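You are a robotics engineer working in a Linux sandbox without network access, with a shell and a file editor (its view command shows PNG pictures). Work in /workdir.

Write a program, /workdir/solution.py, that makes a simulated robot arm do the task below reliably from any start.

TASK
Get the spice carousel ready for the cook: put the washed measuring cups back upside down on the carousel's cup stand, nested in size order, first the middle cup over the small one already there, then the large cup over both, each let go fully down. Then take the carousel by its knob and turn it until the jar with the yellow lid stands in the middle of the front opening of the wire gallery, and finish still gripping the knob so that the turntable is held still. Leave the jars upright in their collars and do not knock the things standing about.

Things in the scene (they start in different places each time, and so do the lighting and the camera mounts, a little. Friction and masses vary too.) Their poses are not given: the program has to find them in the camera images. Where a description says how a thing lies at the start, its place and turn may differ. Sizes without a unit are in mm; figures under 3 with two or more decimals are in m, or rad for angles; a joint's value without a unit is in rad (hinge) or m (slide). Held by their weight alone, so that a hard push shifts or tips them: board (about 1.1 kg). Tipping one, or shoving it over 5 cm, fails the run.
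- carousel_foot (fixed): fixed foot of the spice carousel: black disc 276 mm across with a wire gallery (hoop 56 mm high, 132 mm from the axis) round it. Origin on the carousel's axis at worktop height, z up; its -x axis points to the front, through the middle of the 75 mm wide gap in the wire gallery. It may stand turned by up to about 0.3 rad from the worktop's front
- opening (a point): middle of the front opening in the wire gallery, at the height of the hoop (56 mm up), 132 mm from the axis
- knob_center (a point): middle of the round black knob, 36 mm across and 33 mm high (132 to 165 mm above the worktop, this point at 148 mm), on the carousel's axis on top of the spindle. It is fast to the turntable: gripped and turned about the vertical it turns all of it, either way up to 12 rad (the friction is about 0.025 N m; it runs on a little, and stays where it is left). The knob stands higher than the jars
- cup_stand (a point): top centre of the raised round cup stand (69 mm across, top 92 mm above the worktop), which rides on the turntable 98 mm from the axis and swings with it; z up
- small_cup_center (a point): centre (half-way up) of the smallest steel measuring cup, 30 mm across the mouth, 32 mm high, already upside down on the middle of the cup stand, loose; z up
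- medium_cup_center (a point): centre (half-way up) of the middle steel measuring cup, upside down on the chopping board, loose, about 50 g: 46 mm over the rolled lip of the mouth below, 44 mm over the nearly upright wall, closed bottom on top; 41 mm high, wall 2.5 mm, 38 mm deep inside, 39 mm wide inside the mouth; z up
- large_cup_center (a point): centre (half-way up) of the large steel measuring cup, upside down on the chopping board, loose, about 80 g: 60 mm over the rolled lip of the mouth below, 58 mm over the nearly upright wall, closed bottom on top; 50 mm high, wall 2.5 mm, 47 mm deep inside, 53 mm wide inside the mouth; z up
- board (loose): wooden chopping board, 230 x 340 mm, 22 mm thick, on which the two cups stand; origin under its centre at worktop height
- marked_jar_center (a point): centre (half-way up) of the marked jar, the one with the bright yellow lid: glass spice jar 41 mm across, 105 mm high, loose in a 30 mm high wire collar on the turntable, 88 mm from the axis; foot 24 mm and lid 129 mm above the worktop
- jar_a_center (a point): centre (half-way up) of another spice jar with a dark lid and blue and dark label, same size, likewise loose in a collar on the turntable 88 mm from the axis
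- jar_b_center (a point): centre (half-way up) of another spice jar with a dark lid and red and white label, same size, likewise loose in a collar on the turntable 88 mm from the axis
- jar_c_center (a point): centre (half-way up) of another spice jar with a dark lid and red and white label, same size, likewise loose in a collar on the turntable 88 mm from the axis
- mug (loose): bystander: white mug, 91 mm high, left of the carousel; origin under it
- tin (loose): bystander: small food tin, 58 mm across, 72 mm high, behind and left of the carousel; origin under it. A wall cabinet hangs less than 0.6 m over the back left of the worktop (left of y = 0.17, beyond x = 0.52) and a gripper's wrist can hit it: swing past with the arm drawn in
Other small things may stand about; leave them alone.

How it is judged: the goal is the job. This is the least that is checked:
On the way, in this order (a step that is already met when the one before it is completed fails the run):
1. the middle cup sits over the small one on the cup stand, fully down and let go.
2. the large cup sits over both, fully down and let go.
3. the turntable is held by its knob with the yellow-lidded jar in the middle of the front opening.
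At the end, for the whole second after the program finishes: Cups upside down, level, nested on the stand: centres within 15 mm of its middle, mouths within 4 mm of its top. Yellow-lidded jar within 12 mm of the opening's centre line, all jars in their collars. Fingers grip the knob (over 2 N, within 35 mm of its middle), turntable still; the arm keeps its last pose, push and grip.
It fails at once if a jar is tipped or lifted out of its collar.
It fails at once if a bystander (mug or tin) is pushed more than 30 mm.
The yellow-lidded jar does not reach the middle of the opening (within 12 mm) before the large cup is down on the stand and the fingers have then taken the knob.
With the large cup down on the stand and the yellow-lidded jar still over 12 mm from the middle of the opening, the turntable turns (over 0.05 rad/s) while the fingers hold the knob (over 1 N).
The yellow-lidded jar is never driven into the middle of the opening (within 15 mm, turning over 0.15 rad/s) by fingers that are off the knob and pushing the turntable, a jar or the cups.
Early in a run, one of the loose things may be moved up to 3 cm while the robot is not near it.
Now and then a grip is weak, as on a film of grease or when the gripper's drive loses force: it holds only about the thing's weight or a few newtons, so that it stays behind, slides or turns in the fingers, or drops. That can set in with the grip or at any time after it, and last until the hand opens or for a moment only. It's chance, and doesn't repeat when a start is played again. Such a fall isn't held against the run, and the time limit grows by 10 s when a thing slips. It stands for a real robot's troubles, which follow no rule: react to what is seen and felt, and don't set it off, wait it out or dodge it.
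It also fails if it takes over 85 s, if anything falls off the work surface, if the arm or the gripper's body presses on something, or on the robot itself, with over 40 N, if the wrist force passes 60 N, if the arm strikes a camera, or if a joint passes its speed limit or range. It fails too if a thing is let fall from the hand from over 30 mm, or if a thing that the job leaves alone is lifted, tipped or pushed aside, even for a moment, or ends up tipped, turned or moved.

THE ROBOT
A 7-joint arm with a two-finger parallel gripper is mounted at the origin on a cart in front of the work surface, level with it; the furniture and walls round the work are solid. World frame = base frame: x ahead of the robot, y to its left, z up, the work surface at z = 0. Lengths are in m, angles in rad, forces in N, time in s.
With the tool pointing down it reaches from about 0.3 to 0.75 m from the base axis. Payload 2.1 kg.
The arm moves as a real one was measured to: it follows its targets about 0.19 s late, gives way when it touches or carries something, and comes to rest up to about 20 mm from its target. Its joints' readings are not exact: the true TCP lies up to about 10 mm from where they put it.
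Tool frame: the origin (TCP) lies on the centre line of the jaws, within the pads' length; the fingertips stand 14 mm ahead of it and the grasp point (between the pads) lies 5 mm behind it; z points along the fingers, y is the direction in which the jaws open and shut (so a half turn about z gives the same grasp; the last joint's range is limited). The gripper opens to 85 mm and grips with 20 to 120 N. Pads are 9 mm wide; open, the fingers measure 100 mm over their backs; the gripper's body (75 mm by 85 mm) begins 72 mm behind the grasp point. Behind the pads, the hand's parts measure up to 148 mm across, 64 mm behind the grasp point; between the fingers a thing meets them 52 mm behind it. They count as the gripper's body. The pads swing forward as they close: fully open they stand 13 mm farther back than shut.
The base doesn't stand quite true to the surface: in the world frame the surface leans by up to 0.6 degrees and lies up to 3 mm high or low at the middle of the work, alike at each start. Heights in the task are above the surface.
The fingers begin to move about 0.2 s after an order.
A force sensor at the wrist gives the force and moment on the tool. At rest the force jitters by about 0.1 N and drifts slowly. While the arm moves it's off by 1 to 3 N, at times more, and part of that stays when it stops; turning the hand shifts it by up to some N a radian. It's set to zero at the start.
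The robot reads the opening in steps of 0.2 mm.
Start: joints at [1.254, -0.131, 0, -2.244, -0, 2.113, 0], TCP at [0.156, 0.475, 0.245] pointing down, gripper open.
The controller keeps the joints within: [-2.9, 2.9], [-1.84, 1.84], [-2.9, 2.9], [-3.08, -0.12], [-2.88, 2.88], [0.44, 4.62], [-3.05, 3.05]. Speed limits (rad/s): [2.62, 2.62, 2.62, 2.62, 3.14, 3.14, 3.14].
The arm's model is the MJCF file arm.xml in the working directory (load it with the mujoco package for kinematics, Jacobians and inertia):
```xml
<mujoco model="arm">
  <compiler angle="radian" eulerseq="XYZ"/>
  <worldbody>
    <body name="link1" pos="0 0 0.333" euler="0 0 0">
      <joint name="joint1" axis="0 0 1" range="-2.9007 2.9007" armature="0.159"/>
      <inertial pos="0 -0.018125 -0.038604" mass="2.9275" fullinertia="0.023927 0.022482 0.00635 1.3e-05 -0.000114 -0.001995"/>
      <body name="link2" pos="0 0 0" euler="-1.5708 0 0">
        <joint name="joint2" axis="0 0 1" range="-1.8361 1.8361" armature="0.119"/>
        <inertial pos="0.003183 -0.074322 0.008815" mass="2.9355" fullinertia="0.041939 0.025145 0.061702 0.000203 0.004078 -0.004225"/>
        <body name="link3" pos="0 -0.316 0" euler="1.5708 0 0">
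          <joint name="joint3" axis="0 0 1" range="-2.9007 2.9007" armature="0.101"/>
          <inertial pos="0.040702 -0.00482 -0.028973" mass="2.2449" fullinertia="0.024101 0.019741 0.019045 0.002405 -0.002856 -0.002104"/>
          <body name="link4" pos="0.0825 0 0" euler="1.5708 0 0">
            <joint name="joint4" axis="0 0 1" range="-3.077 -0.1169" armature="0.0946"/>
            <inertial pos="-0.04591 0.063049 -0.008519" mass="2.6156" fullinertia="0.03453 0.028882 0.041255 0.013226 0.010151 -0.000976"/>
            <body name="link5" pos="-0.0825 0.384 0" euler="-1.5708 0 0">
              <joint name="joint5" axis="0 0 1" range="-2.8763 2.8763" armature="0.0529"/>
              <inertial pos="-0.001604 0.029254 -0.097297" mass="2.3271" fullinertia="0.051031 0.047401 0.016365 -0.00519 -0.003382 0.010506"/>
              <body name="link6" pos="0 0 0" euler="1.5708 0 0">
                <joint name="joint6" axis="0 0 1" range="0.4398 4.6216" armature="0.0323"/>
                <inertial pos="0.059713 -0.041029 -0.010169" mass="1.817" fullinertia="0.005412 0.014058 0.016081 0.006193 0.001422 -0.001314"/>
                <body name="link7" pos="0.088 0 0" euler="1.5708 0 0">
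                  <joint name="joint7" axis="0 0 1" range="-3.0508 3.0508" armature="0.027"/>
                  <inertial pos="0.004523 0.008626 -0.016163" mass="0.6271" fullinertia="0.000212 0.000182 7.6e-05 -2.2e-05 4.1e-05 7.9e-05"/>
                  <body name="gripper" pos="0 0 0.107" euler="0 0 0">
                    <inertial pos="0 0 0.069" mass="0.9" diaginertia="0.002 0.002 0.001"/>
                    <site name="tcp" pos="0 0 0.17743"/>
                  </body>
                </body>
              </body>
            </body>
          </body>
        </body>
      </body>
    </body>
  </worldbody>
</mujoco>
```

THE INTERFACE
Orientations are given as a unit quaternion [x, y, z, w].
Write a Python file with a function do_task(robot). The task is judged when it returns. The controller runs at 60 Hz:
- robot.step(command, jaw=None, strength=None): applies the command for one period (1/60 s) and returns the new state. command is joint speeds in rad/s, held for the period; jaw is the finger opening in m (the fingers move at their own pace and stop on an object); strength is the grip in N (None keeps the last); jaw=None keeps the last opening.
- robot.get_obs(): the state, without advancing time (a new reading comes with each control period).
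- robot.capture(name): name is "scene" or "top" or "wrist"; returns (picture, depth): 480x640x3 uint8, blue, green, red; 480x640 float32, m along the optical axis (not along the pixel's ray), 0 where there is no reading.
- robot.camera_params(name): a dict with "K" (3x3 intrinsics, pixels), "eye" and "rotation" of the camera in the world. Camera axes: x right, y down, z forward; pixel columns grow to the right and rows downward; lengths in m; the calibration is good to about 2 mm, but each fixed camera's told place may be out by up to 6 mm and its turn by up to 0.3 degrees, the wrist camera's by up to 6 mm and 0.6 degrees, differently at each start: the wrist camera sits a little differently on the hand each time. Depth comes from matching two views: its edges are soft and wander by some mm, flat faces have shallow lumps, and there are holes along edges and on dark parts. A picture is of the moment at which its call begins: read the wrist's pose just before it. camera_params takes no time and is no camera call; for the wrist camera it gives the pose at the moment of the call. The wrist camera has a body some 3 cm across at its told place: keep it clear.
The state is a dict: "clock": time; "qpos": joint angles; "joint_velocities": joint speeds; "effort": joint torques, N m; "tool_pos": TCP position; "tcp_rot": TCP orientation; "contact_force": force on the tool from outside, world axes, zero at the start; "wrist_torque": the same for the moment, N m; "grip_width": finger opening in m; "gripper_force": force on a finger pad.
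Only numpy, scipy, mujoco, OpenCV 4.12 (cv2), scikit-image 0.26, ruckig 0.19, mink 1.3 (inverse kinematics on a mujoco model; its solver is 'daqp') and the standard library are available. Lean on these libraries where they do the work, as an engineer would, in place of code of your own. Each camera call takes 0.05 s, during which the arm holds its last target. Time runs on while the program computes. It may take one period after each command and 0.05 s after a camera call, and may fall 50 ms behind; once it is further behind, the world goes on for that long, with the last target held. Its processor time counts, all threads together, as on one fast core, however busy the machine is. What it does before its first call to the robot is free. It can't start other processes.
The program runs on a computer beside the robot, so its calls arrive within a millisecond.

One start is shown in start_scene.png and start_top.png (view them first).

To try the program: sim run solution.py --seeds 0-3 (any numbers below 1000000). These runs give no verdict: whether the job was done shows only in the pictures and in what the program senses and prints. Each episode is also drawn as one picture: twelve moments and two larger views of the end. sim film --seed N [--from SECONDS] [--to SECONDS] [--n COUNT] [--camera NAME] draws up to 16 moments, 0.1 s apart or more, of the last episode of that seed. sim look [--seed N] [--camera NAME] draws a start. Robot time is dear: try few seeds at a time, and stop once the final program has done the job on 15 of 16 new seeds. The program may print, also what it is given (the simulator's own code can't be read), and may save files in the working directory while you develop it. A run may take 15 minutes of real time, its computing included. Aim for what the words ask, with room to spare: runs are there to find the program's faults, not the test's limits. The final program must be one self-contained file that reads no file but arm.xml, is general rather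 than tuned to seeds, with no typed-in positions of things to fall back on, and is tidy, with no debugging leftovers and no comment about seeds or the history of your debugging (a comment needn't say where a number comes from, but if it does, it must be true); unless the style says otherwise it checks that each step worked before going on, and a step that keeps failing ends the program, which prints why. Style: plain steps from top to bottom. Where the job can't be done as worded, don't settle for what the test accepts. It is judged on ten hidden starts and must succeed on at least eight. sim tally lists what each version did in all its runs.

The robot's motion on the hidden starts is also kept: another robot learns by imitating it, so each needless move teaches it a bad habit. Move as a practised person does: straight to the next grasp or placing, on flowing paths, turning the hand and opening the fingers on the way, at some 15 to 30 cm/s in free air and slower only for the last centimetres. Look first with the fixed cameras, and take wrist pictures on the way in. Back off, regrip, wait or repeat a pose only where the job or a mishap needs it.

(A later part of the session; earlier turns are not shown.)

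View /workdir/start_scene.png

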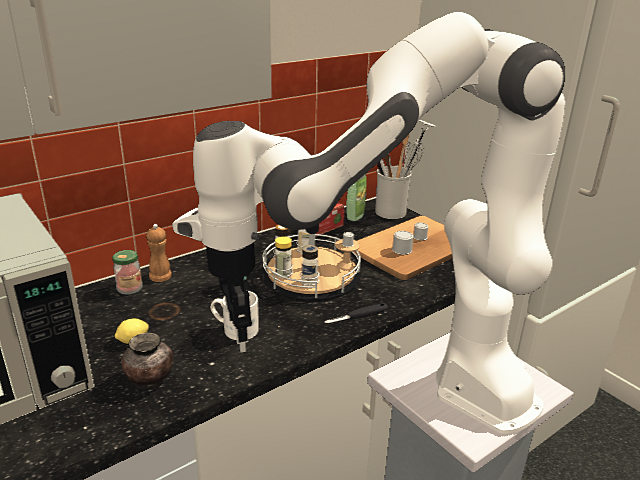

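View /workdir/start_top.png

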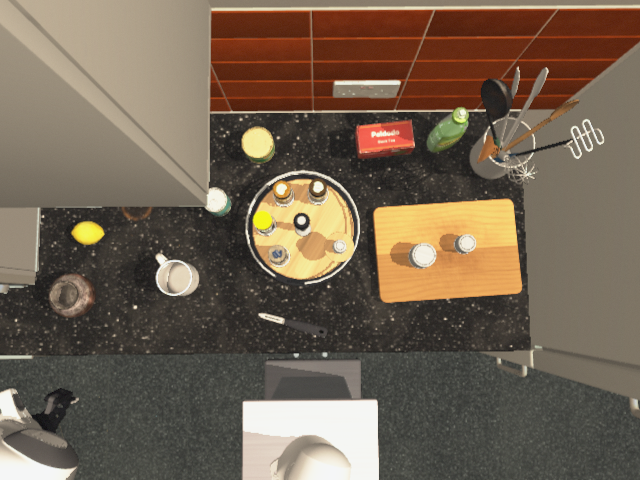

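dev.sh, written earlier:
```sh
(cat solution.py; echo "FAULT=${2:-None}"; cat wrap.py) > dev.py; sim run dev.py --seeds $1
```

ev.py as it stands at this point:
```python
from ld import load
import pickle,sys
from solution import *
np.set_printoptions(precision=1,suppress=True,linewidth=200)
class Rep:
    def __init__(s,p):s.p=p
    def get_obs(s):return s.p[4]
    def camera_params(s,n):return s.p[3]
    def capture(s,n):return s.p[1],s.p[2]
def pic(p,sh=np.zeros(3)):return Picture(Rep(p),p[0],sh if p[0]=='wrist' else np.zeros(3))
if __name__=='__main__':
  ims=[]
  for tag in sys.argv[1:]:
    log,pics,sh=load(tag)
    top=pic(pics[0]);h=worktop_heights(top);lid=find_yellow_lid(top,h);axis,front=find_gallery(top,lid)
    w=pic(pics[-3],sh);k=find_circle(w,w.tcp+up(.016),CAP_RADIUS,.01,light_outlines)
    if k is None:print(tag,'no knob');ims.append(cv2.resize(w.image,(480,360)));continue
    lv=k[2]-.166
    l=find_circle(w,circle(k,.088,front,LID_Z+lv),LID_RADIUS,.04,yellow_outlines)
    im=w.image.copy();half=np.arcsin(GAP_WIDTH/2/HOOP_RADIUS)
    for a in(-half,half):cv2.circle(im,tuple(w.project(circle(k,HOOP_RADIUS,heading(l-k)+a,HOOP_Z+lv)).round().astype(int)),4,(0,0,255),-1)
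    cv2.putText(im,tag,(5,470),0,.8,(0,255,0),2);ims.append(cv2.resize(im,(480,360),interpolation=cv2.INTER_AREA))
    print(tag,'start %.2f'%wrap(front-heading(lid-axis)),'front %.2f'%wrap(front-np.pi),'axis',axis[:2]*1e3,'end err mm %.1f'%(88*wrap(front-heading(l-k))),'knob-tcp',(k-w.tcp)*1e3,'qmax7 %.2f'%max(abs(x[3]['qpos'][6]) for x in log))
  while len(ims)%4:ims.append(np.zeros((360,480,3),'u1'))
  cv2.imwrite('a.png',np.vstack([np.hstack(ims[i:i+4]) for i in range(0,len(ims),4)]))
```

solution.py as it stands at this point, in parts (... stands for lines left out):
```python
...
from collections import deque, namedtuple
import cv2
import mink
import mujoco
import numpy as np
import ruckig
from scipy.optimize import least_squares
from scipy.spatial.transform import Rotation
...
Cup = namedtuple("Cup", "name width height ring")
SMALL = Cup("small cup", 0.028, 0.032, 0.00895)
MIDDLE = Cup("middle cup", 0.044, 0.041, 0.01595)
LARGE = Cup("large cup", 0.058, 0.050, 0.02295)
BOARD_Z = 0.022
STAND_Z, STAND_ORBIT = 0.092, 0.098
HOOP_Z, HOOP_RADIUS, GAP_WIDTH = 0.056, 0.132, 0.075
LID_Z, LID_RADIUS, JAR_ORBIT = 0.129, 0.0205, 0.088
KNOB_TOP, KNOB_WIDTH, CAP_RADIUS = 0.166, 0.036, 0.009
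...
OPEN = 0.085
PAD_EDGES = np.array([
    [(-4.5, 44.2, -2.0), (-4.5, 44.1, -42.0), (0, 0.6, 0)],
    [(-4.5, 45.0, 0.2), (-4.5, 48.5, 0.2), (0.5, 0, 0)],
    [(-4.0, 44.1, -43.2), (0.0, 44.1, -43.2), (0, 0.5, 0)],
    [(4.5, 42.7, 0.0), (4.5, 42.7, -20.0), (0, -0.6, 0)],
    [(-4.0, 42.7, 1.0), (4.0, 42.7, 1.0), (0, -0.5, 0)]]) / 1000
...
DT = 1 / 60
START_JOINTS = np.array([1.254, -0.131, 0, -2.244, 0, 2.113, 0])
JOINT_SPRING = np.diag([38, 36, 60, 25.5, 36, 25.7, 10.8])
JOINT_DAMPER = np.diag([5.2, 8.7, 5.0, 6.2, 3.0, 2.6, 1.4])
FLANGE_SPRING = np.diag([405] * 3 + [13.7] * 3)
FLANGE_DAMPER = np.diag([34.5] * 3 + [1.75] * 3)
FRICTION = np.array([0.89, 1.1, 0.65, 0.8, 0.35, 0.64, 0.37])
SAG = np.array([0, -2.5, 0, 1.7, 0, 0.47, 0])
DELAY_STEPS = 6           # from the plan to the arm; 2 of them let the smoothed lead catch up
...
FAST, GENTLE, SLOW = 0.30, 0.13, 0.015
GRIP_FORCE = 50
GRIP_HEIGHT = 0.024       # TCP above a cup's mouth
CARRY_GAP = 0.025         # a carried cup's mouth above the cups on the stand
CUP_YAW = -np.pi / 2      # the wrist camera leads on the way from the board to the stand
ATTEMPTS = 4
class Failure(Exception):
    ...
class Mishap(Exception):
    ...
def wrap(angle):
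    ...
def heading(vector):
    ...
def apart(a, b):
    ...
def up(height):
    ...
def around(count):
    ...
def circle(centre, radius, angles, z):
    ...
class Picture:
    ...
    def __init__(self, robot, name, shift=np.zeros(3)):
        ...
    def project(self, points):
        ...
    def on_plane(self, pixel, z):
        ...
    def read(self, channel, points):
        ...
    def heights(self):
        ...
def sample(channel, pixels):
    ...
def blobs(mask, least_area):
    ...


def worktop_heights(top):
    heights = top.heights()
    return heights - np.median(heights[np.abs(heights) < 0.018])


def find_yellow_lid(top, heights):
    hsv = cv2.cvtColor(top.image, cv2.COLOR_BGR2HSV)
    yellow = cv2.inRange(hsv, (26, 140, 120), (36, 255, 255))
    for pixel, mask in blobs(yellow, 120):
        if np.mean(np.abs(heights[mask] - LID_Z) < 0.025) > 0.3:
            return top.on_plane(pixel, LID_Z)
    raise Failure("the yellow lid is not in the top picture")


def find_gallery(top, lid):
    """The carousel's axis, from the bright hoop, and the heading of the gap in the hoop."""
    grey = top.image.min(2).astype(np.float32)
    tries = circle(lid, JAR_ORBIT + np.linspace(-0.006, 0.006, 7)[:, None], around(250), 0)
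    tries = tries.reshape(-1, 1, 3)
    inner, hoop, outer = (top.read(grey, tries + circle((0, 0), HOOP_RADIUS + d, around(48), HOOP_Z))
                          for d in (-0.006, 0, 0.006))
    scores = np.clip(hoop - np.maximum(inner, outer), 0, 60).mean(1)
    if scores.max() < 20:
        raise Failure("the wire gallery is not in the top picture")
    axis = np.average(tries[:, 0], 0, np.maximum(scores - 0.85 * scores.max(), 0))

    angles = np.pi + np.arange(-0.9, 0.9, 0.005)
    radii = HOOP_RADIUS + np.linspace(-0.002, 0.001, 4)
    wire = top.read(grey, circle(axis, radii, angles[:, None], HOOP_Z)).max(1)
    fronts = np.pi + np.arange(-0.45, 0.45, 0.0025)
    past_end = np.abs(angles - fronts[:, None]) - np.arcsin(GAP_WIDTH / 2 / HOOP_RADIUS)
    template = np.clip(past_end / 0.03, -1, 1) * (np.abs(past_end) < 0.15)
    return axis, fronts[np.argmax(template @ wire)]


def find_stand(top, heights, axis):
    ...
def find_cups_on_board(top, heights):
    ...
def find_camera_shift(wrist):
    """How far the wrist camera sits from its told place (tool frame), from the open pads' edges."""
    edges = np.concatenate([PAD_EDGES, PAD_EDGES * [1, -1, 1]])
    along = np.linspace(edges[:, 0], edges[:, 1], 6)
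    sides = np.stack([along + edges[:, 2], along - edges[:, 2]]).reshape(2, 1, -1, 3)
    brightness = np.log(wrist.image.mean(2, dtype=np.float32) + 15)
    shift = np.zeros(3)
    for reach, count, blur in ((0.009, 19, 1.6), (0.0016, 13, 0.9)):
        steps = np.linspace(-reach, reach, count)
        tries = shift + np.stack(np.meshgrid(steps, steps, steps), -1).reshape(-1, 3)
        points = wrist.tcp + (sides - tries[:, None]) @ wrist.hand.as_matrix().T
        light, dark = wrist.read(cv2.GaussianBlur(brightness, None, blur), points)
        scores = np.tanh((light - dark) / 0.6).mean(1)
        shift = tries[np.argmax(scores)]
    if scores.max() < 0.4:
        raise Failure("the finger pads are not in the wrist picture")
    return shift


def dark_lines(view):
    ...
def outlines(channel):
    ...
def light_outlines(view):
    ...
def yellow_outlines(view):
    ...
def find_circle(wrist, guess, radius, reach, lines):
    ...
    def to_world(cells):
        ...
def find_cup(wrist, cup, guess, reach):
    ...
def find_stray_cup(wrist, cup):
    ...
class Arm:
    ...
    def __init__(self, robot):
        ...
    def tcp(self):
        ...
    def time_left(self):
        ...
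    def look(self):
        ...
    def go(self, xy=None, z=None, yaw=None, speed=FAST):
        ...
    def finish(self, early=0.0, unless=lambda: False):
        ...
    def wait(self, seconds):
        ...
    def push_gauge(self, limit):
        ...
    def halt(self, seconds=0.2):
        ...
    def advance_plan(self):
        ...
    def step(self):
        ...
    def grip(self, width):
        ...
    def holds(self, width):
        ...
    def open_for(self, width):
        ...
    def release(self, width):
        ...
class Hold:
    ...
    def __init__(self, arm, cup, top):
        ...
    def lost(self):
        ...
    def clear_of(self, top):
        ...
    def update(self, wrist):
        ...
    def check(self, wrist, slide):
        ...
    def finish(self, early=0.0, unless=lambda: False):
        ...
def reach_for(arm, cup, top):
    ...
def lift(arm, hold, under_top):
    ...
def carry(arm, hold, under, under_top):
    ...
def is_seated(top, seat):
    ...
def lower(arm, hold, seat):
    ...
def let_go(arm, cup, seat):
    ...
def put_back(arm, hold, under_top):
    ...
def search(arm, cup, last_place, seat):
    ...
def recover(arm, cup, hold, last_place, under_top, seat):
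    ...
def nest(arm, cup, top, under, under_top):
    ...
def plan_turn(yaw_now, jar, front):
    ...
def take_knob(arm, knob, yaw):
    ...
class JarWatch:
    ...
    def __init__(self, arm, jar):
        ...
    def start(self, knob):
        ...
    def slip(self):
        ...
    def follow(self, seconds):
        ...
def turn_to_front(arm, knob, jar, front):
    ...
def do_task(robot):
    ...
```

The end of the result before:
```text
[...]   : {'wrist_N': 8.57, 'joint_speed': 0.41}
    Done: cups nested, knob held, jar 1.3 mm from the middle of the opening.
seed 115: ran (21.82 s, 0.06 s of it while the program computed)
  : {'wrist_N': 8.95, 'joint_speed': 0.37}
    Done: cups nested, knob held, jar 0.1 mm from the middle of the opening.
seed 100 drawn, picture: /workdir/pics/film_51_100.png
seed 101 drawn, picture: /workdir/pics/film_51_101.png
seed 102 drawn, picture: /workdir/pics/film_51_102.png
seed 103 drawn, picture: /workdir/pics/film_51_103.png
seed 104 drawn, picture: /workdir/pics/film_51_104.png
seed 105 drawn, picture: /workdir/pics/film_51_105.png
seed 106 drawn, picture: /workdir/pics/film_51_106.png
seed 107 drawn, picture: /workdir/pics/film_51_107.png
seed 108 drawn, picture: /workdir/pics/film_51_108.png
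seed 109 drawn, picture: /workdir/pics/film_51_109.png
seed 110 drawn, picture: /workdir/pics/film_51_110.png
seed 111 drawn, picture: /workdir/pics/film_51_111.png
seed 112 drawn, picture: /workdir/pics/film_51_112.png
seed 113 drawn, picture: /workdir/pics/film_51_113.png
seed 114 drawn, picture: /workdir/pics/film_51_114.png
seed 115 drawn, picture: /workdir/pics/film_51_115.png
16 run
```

```bash
cd /workdir; sh dev.sh 111 | tee o.txt | grep tag; T=$(grep tag o.txt | awk '{print $2}'); cat > ev6.py <<'E'
from ev import *
import glob
log,pics,sh=load(sys.argv[1]);t=pic(pics[0]);h=worktop_heights(t);hsv=cv2.cvtColor(t.image,cv2.COLOR_BGR2HSV)
for px,m in blobs(cv2.inRange(hsv,(22,90,100),(40,255,255)),40):print(px,m.sum(),np.median(hsv[m],0),np.median(t.image[m],0),np.nanmedian(h[m])*1e3,np.isnan(h[m]).mean())
k=(abs(h-.129)<.012)
for px,m in blobs(k,60):print('z',px,m.sum(),np.median(hsv[m],0),np.median(t.image[m],0))
cv2.imwrite('b.png',cv2.resize(t.image,None,fx=2,fy=2))
ims=[cv2.resize(cv2.imread(f'pics/film_51_{s}.png')[675:,:600],(480,360),interpolation=cv2.INTER_AREA) for s in range(100,116)]
cv2.imwrite('a.png',np.vstack([np.hstack(ims[i:i+4]) for i in range(0,16,4)]))
E
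python ev6.py $T
```

View /workdir/b.png

View /workdir/a.png

```text
    tag 48723
[ 91.2 247.3] 614 [ 28. 173. 247.] [ 74. 237. 247.] 38.074318 0.0016286644951140066
[364.9 239. ] 551 [ 26.  95. 247.] [155. 235. 247.] 37.33137 0.032667876588021776
[289.8 225.2] 296 [ 25. 214. 238.] [ 38. 203. 238.] 121.585724 0.23648648648648649
[265.4 162.8] 277 [ 26. 105. 238.] [132. 215. 238.] 50.167576 0.010830324909747292
[456.9 148.8] 276 [ 37. 132. 215.] [103. 214. 189.] 105.285385 0.018115942028985508
[520.2 244.5] 181 [ 22. 136. 247.] [115. 213. 247.] 20.622824 0.0
[515.4 237.5] 170 [ 22. 136. 247.] [115. 211. 247.] 21.859236 0.03529411764705882
[468.3 123.7] 160 [ 36.  117.5 229.5] [114.5 229.5 204. ] 212.03223 0.53125
[518.3 250.5] 117 [ 22. 136. 247.] [115. 212. 247.] 19.492344 0.0
[366.2 271.8] 115 [ 24. 104. 247.] [146. 227. 247.] 17.85638 0.0
[413.7 243.4] 79 [ 22. 136. 247.] [115. 211. 247.] 19.295944 0.02531645569620253
[384.  228.2] 74 [ 26.  95. 247.] [155.  234.5 247. ] 79.7749 0.02702702702702703
[422.6 232.4] 59 [ 22. 137. 247.] [114. 210. 247.] 19.02233 0.03389830508474576
[420.5 238.1] 53 [ 22. 136. 247.] [115. 212. 247.] 19.960371 0.0
[532.3 264.3] 50 [ 22. 136. 247.] [115.  211.5 247. ] 21.420252 0.02
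[532.1 259.2] 41 [ 22. 136. 247.] [115. 211. 247.] 21.045181 0.024390243902439025
[533.5 268.9] 41 [ 22. 136. 247.] [115. 212. 247.] 21.875854 0.1951219512195122
z [596.9 281.4] 1144 [ 20.  54. 148.] [117. 138. 148.]
z [291.5 103.8] 578 [  9. 216. 203.] [ 30.  79. 203.]
z [530.8 136.9] 378 [ 19.  51. 148.] [112. 132. 148.]
z [ 14.9 267.9] 329 [ 19.  53. 149.] [118. 137. 149.]
z [440.1  99.3] 323 [  8. 216. 197.] [ 30.  77. 197.]
z [331.3 275.8] 157 [ 19.  70. 121.] [ 94. 111. 121.]
z [575.1  95.5] 144 [  8. 215. 175.] [ 28.  68. 175.]
z [291.8 226.3] 136 [ 25. 215. 238.] [ 37. 203. 238.]
z [298.1 262.6] 118 [ 28.   36.5 247. ] [211.5 244.5 247. ]
z [454.3 143.3] 116 [ 38.5 120.  210.5] [118.5 210.5 187. ]
z [506.8 171.1] 100 [ 21.   48.  226.5] [183.  214.5 226.5]
z [371.3 230.6] 88 [ 19.  29. 231.] [203.5 221.5 231. ]
z [317.4 200.2] 79 [ 21.  75. 225.] [159. 205. 225.]
z [522.6 164.7] 78 [ 19.  50. 144.] [115.5 132.5 144. ]
z [583.1 123.3] 74 [ 20.  54. 142.] [112. 131. 142.]
```

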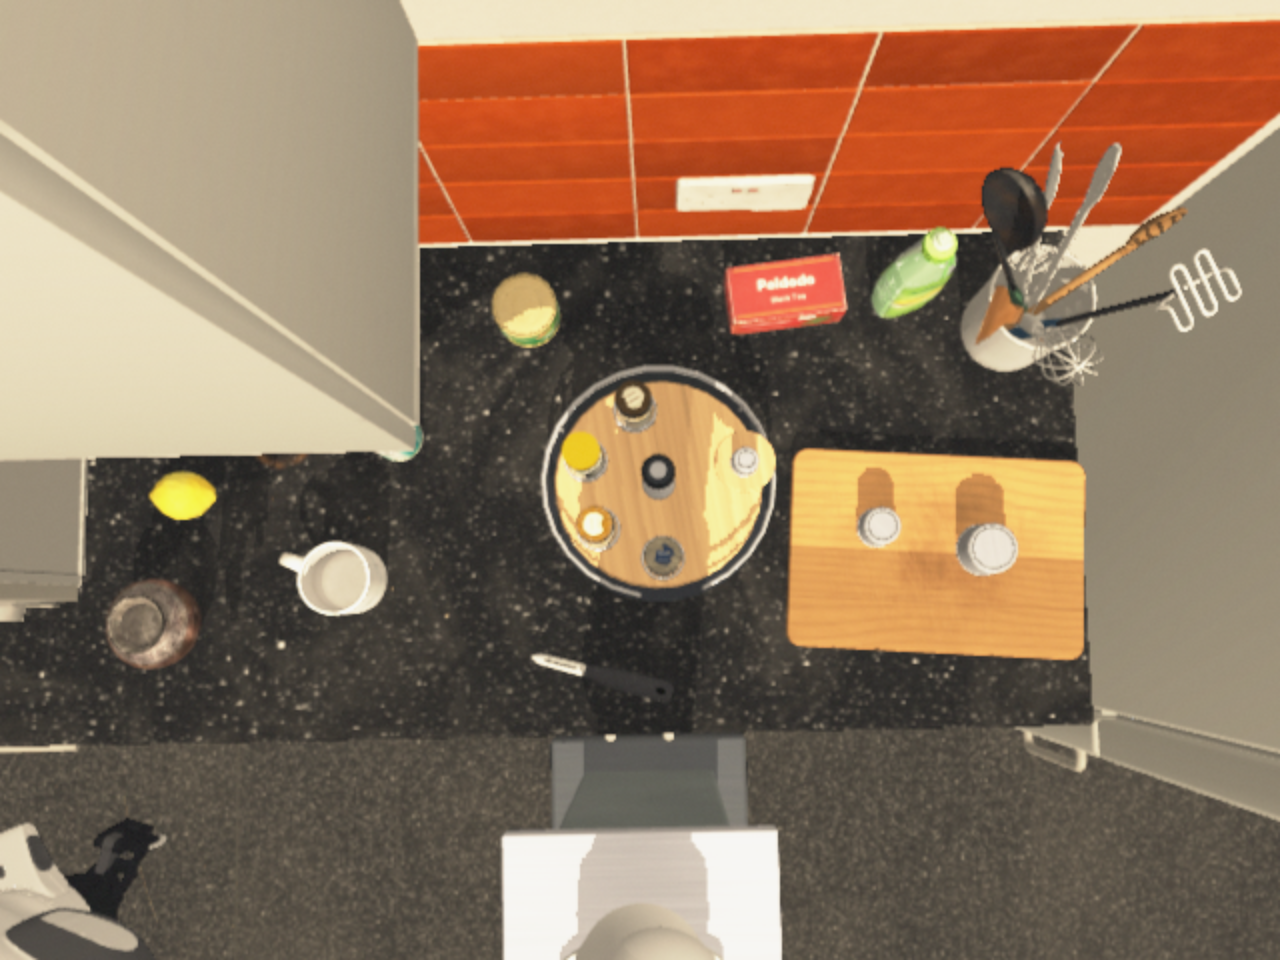

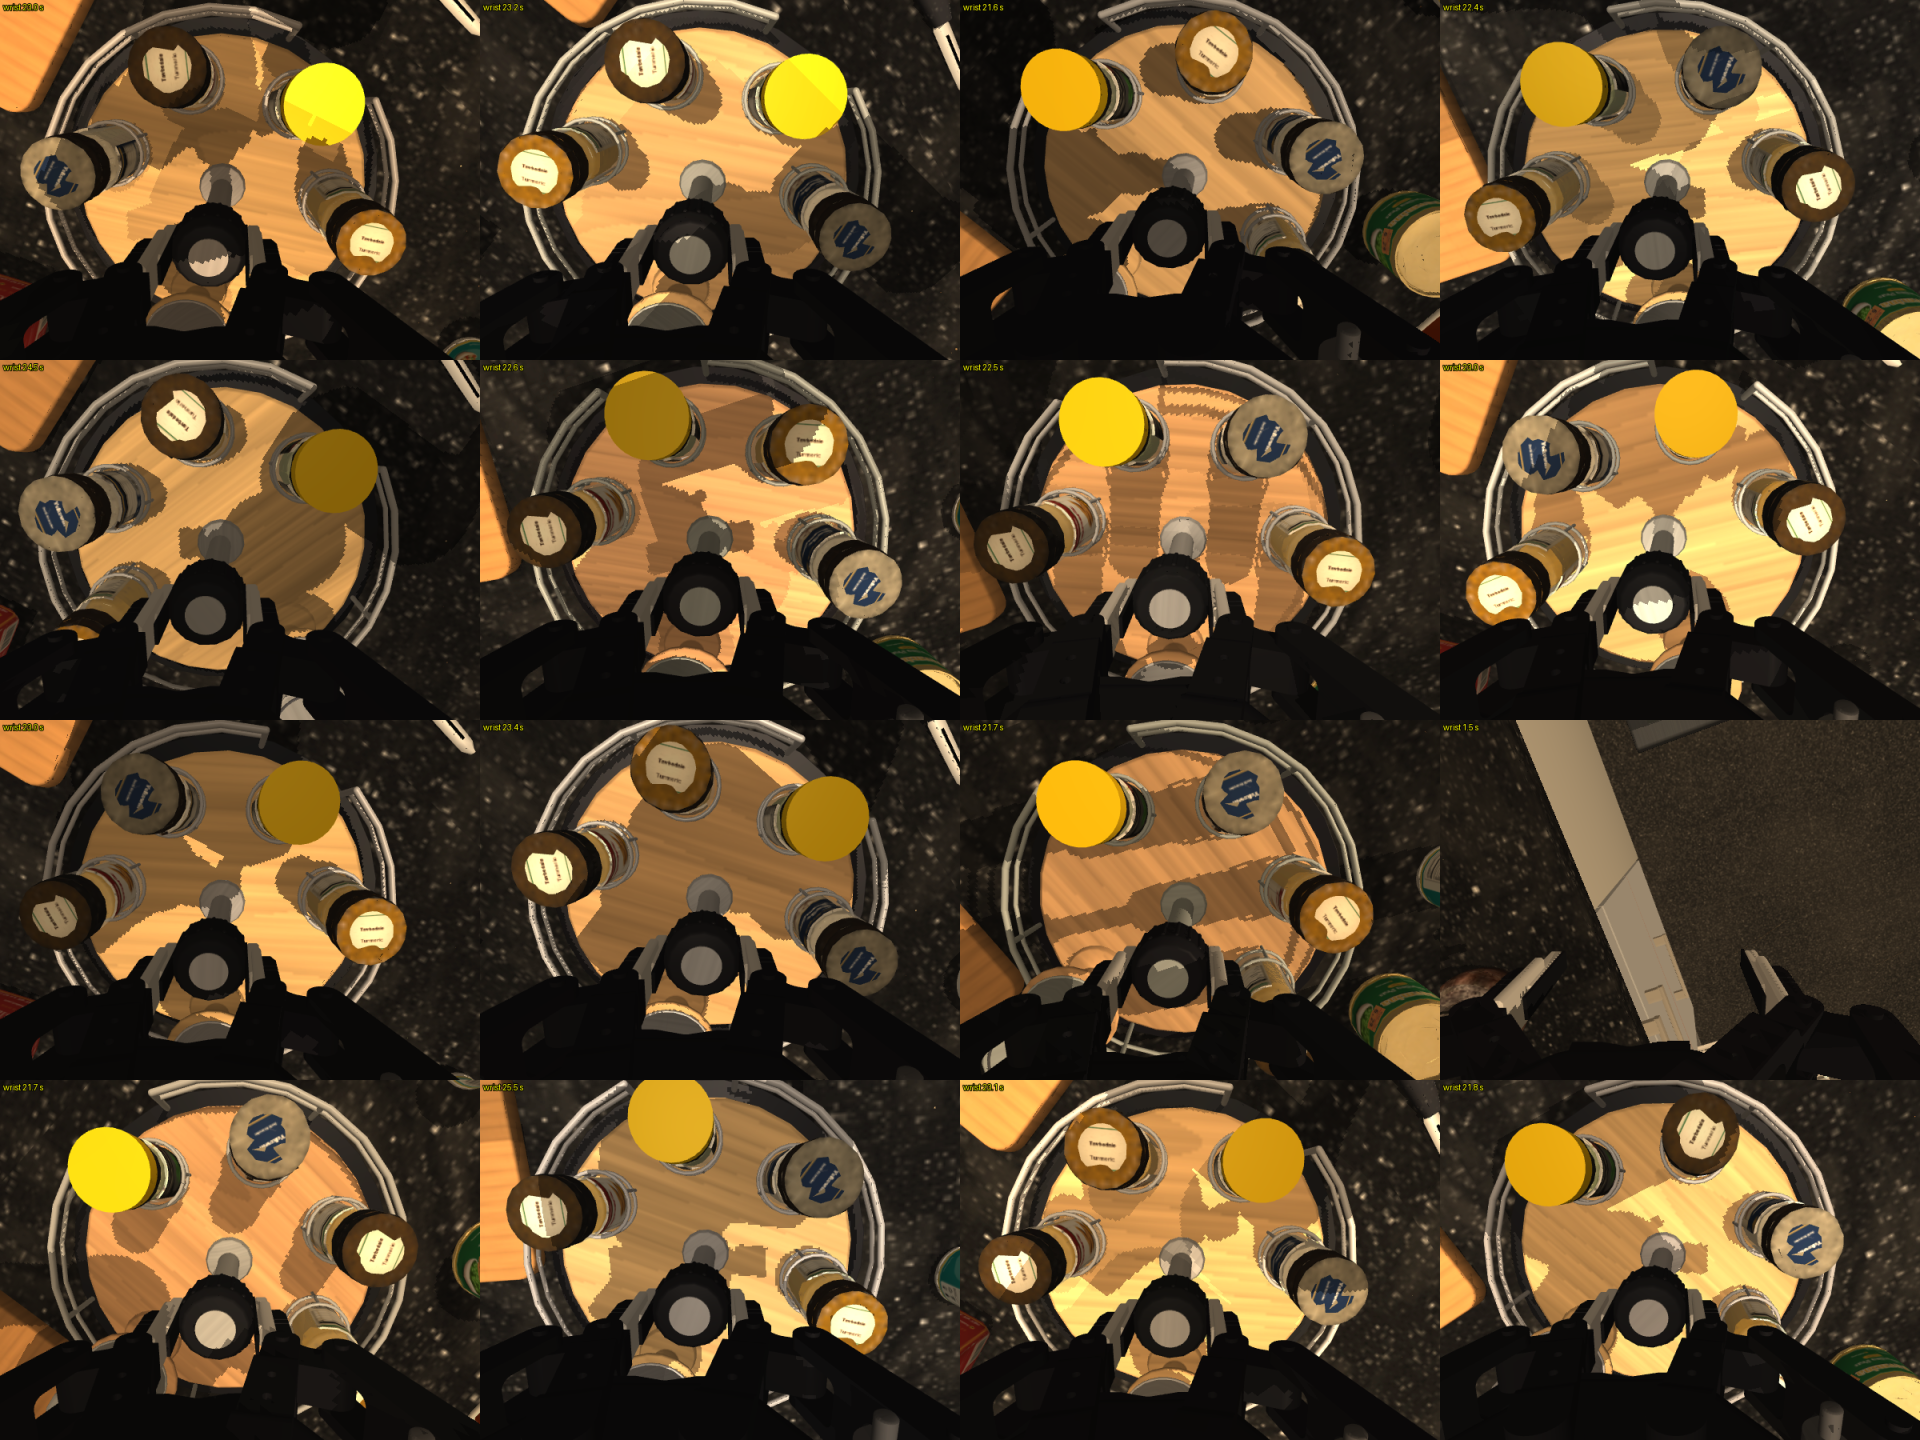

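```bash
cd /workdir; python - <<'E'
s=open('solution.py').read()
a=s.index('def find_yellow_lid');b=s.index('def find_gallery')
s=s[:a]+'''def find_yellow_lid(top, heights):
    """The solid yellow disc at lid height. In shadow it looks nearly orange."""
    hsv = cv2.cvtColor(top.image, cv2.COLOR_BGR2HSV)
    yellow = cv2.inRange(hsv, (20, 135, 80), (34, 255, 255)) * ~(heights < LID_Z / 2)
    solid = cv2.morphologyEx(yellow, cv2.MORPH_OPEN, cv2.getStructuringElement(cv2.MORPH_ELLIPSE, (11, 11)))
    for pixel, mask in blobs(solid, 150):
        if np.mean(np.abs(heights[mask] - LID_Z) < 0.025) > 0.3:
            return top.on_plane(pixel, LID_Z)
    raise Failure("the yellow lid is not in the top picture")


'''+s[b:]
open('solution.py','w').write(s)
E
cat > probe.py <<'E'
import pickle
def do_task(robot):
    P=[]
    for n in("top","wrist"):
        o=robot.get_obs();p=robot.camera_params(n);P.append((n,*robot.capture(n),p,o))
    pickle.dump(P,open('data/s%05d.pkl'%(abs(P[0][3]['eye'].sum())*1e7%1e5),'wb'))
E
sim run probe.py --seeds 200-229 | tail -1
cat > ev7.py <<'E'
from ev import *
import glob,solution
src=open('solution.py').read().replace('    if scores.max() < 20:','    print("hoop %.0f"%scores.max(),end=" ")\n    if scores.max() < 20:').replace('    if scores.max() < 0.4:','    print("pads %.2f"%scores.max(),end=" ")\n    if scores.max() < 0.4:');exec(src)
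S=[pickle.load(open(f,'rb')) for f in sorted(glob.glob('data/s*.pkl'))]+[load(sys.argv[1])[1][:2]];ims=[]
for P in S:
  t=pic(P[0]);im=cv2.resize(t.image,None,fx=1.6,fy=1.6,interpolation=cv2.INTER_CUBIC)
  try:
    h=worktop_heights(t);lid=find_yellow_lid(t,h);axis,front=find_gallery(t,lid);st=find_stand(t,h,axis);c=find_cups_on_board(t,h);sh=find_camera_shift(pic(P[1]))
    print(sh*1e3,'r %.1f'%(apart(lid,axis)*1e3),'axis',axis[:2]*1e3,'way mm %.0f'%(88*wrap(front-heading(lid-axis))),'front %.2f'%(front-np.pi),'jar-stand %.0f'%np.degrees(wrap(heading(lid-axis)-heading(st-axis))))
    half=np.arcsin(GAP_WIDTH/2/HOOP_RADIUS)
    for p,col in [(lid,0),(st+up(.032),0),(c[MIDDLE],0),(c[LARGE],255)]+[(q,0) for q in circle(axis,HOOP_RADIUS,front+np.array([-half,half]),HOOP_Z)]:
        cv2.circle(im,tuple((t.project(p)*1.6+.3).round().astype(int)),2,(col,0,255-col),-1)
  except Failure as f:print('FAIL',f)
  ims.append(im[260:510,350:850])
while len(ims)%4:ims.append(ims[0]*0)
cv2.imwrite('a.png',np.vstack([np.hstack(ims[i:i+4]) for i in range(0,len(ims),4)]))
E
python ev7.py 48723
```

View /workdir/a.png

```text
30 run
hoop 54 pads 0.77 [-3.3  2.7 -0.5] r 87.8 axis [562.8  -1.7] way mm 202 front 0.07 jar-stand 153
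hoop 54 pads 0.78 [ 5.5 -4.3  0.5] r 88.8 axis [554.9 -12.6] way mm 127 front 0.04 jar-stand -152
hoop 51 pads 0.76 [ 5.  -3.7  2.3] r 88.0 axis [545.5  30.5] way mm -245 front -0.19 jar-stand 97
hoop 54 pads 0.77 [ 3.5  2.3 -3.2] r 87.8 axis [576.1  21.6] way mm 201 front 0.06 jar-stand 153
hoop 52 pads 0.71 [ 2.7 -1.  -2. ] r 87.2 axis [580.3   3. ] way mm 266 front -0.10 jar-stand 97
hoop 48 pads 0.75 [-3.3  3.3 -1.5] r 87.3 axis [579.5 -15.1] way mm 91 front -0.23 jar-stand -149
hoop 51 pads 0.79 [-5.5 -3.7  1.5] r 89.9 axis [552.1 -18.3] way mm 25 front 0.17 jar-stand -94
hoop 51 pads 0.69 [-0.7  0.3 -5.5] r 87.0 axis [574.6  31.8] way mm 124 front 0.23 jar-stand -150
hoop 53 pads 0.77 [-2.   3.3  2.3] r 86.8 axis [562.   36.8] way mm 272 front -0.17 jar-stand 96
hoop 53 pads 0.76 [ 0.  -2.   2.5] r 86.4 axis [550.1  -8.5] way mm 272 front -0.30 jar-stand 100
hoop 53 pads 0.69 [-0.7  0.   1. ] r 86.7 axis [564.2  -7.4] way mm -244 front -0.06 jar-stand 98
hoop 52 pads 0.79 [-1.3  1.5 -1.5] r 87.0 axis [561.4  -2.5] way mm 188 front 0.09 jar-stand 154
hoop 51 pads 0.77 [-4.  -3.3 -2.3] r 88.3 axis [561.9 -15.6] way mm 179 front 0.11 jar-stand 152
hoop 51 pads 0.79 [1.3 0.3 2.3] r 87.5 axis [543.5  -7.1] way mm -250 front 0.30 jar-stand 98
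hoop 52 pads 0.74 [ 0.3 -1.7 -2.5] r 86.9 axis [556.9 -14.6] way mm -270 front 0.06 jar-stand 99
hoop 52 pads 0.74 [ 2.5  0.7 -0.7] r 88.2 axis [554.1  34.6] way mm 226 front 0.24 jar-stand 154
hoop 53 pads 0.75 [ 1.7 -2.  -1.7] r 88.6 axis [570.4  11.8] way mm 122 front -0.20 jar-stand -153
hoop 52 pads 0.76 [-2.7  0.3 -2.5] r 86.9 axis [586.2  -8.1] way mm -275 front -0.10 jar-stand 97
hoop 54 pads 0.73 [-2.7  3.5 -1.2] r 87.6 axis [557.3  20.3] way mm 209 front -0.11 jar-stand 153
hoop 51 pads 0.77 [ 1.5 -0.5 -1.5] r 88.0 axis [558.7  41.7] way mm 202 front -0.01 jar-stand 153
hoop 52 pads 0.78 [-2.7  3.   2.3] r 86.4 axis [589.1  -0.8] way mm -270 front 0.22 jar-stand 100
hoop 52 pads 0.66 [ 3.  -1.7  0.5] r 87.9 axis [561.8 -24.8] way mm 131 front 0.09 jar-stand -150
hoop 51 pads 0.79 [-0.5 -2.3 -2. ] r 88.0 axis [556.9  13.5] way mm 129 front -0.16 jar-stand -152
hoop 53 pads 0.70 [-2.3 -1.  -3.5] r 89.0 axis [580.1  15.3] way mm 56 front 0.20 jar-stand -101
hoop 52 pads 0.69 [ 3.  -1.5  0.3] r 87.6 axis [548.6 -14.3] way mm -271 front 0.09 jar-stand 97
hoop 54 pads 0.79 [ 1.3  2.3 -1.7] r 87.9 axis [564.5   5.5] way mm 136 front 0.08 jar-stand -152
hoop 51 pads 0.73 [2.5 2.  3.2] r 87.6 axis [556.2   2.2] way mm 90 front 0.03 jar-stand -152
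hoop 52 pads 0.76 [-1.3  1.7 -0.5] r 88.0 axis [545.7   1.2] way mm 89 front -0.08 jar-stand -150
hoop 52 pads 0.73 [ 2.  -5.  -1.7] r 88.9 axis [549.4 -29.2] way mm 88 front 0.25 jar-stand -152
hoop 52 pads 0.71 [ 3.7 -4.   3.3] r 85.3 axis [586.2   3.2] way mm 259 front -0.13 jar-stand 96
hoop 51 pads 0.65 [-1.5  0.5  0.2] r 87.6 axis [549.8 -37.3] way mm 175 front 0.10 jar-stand 154
```

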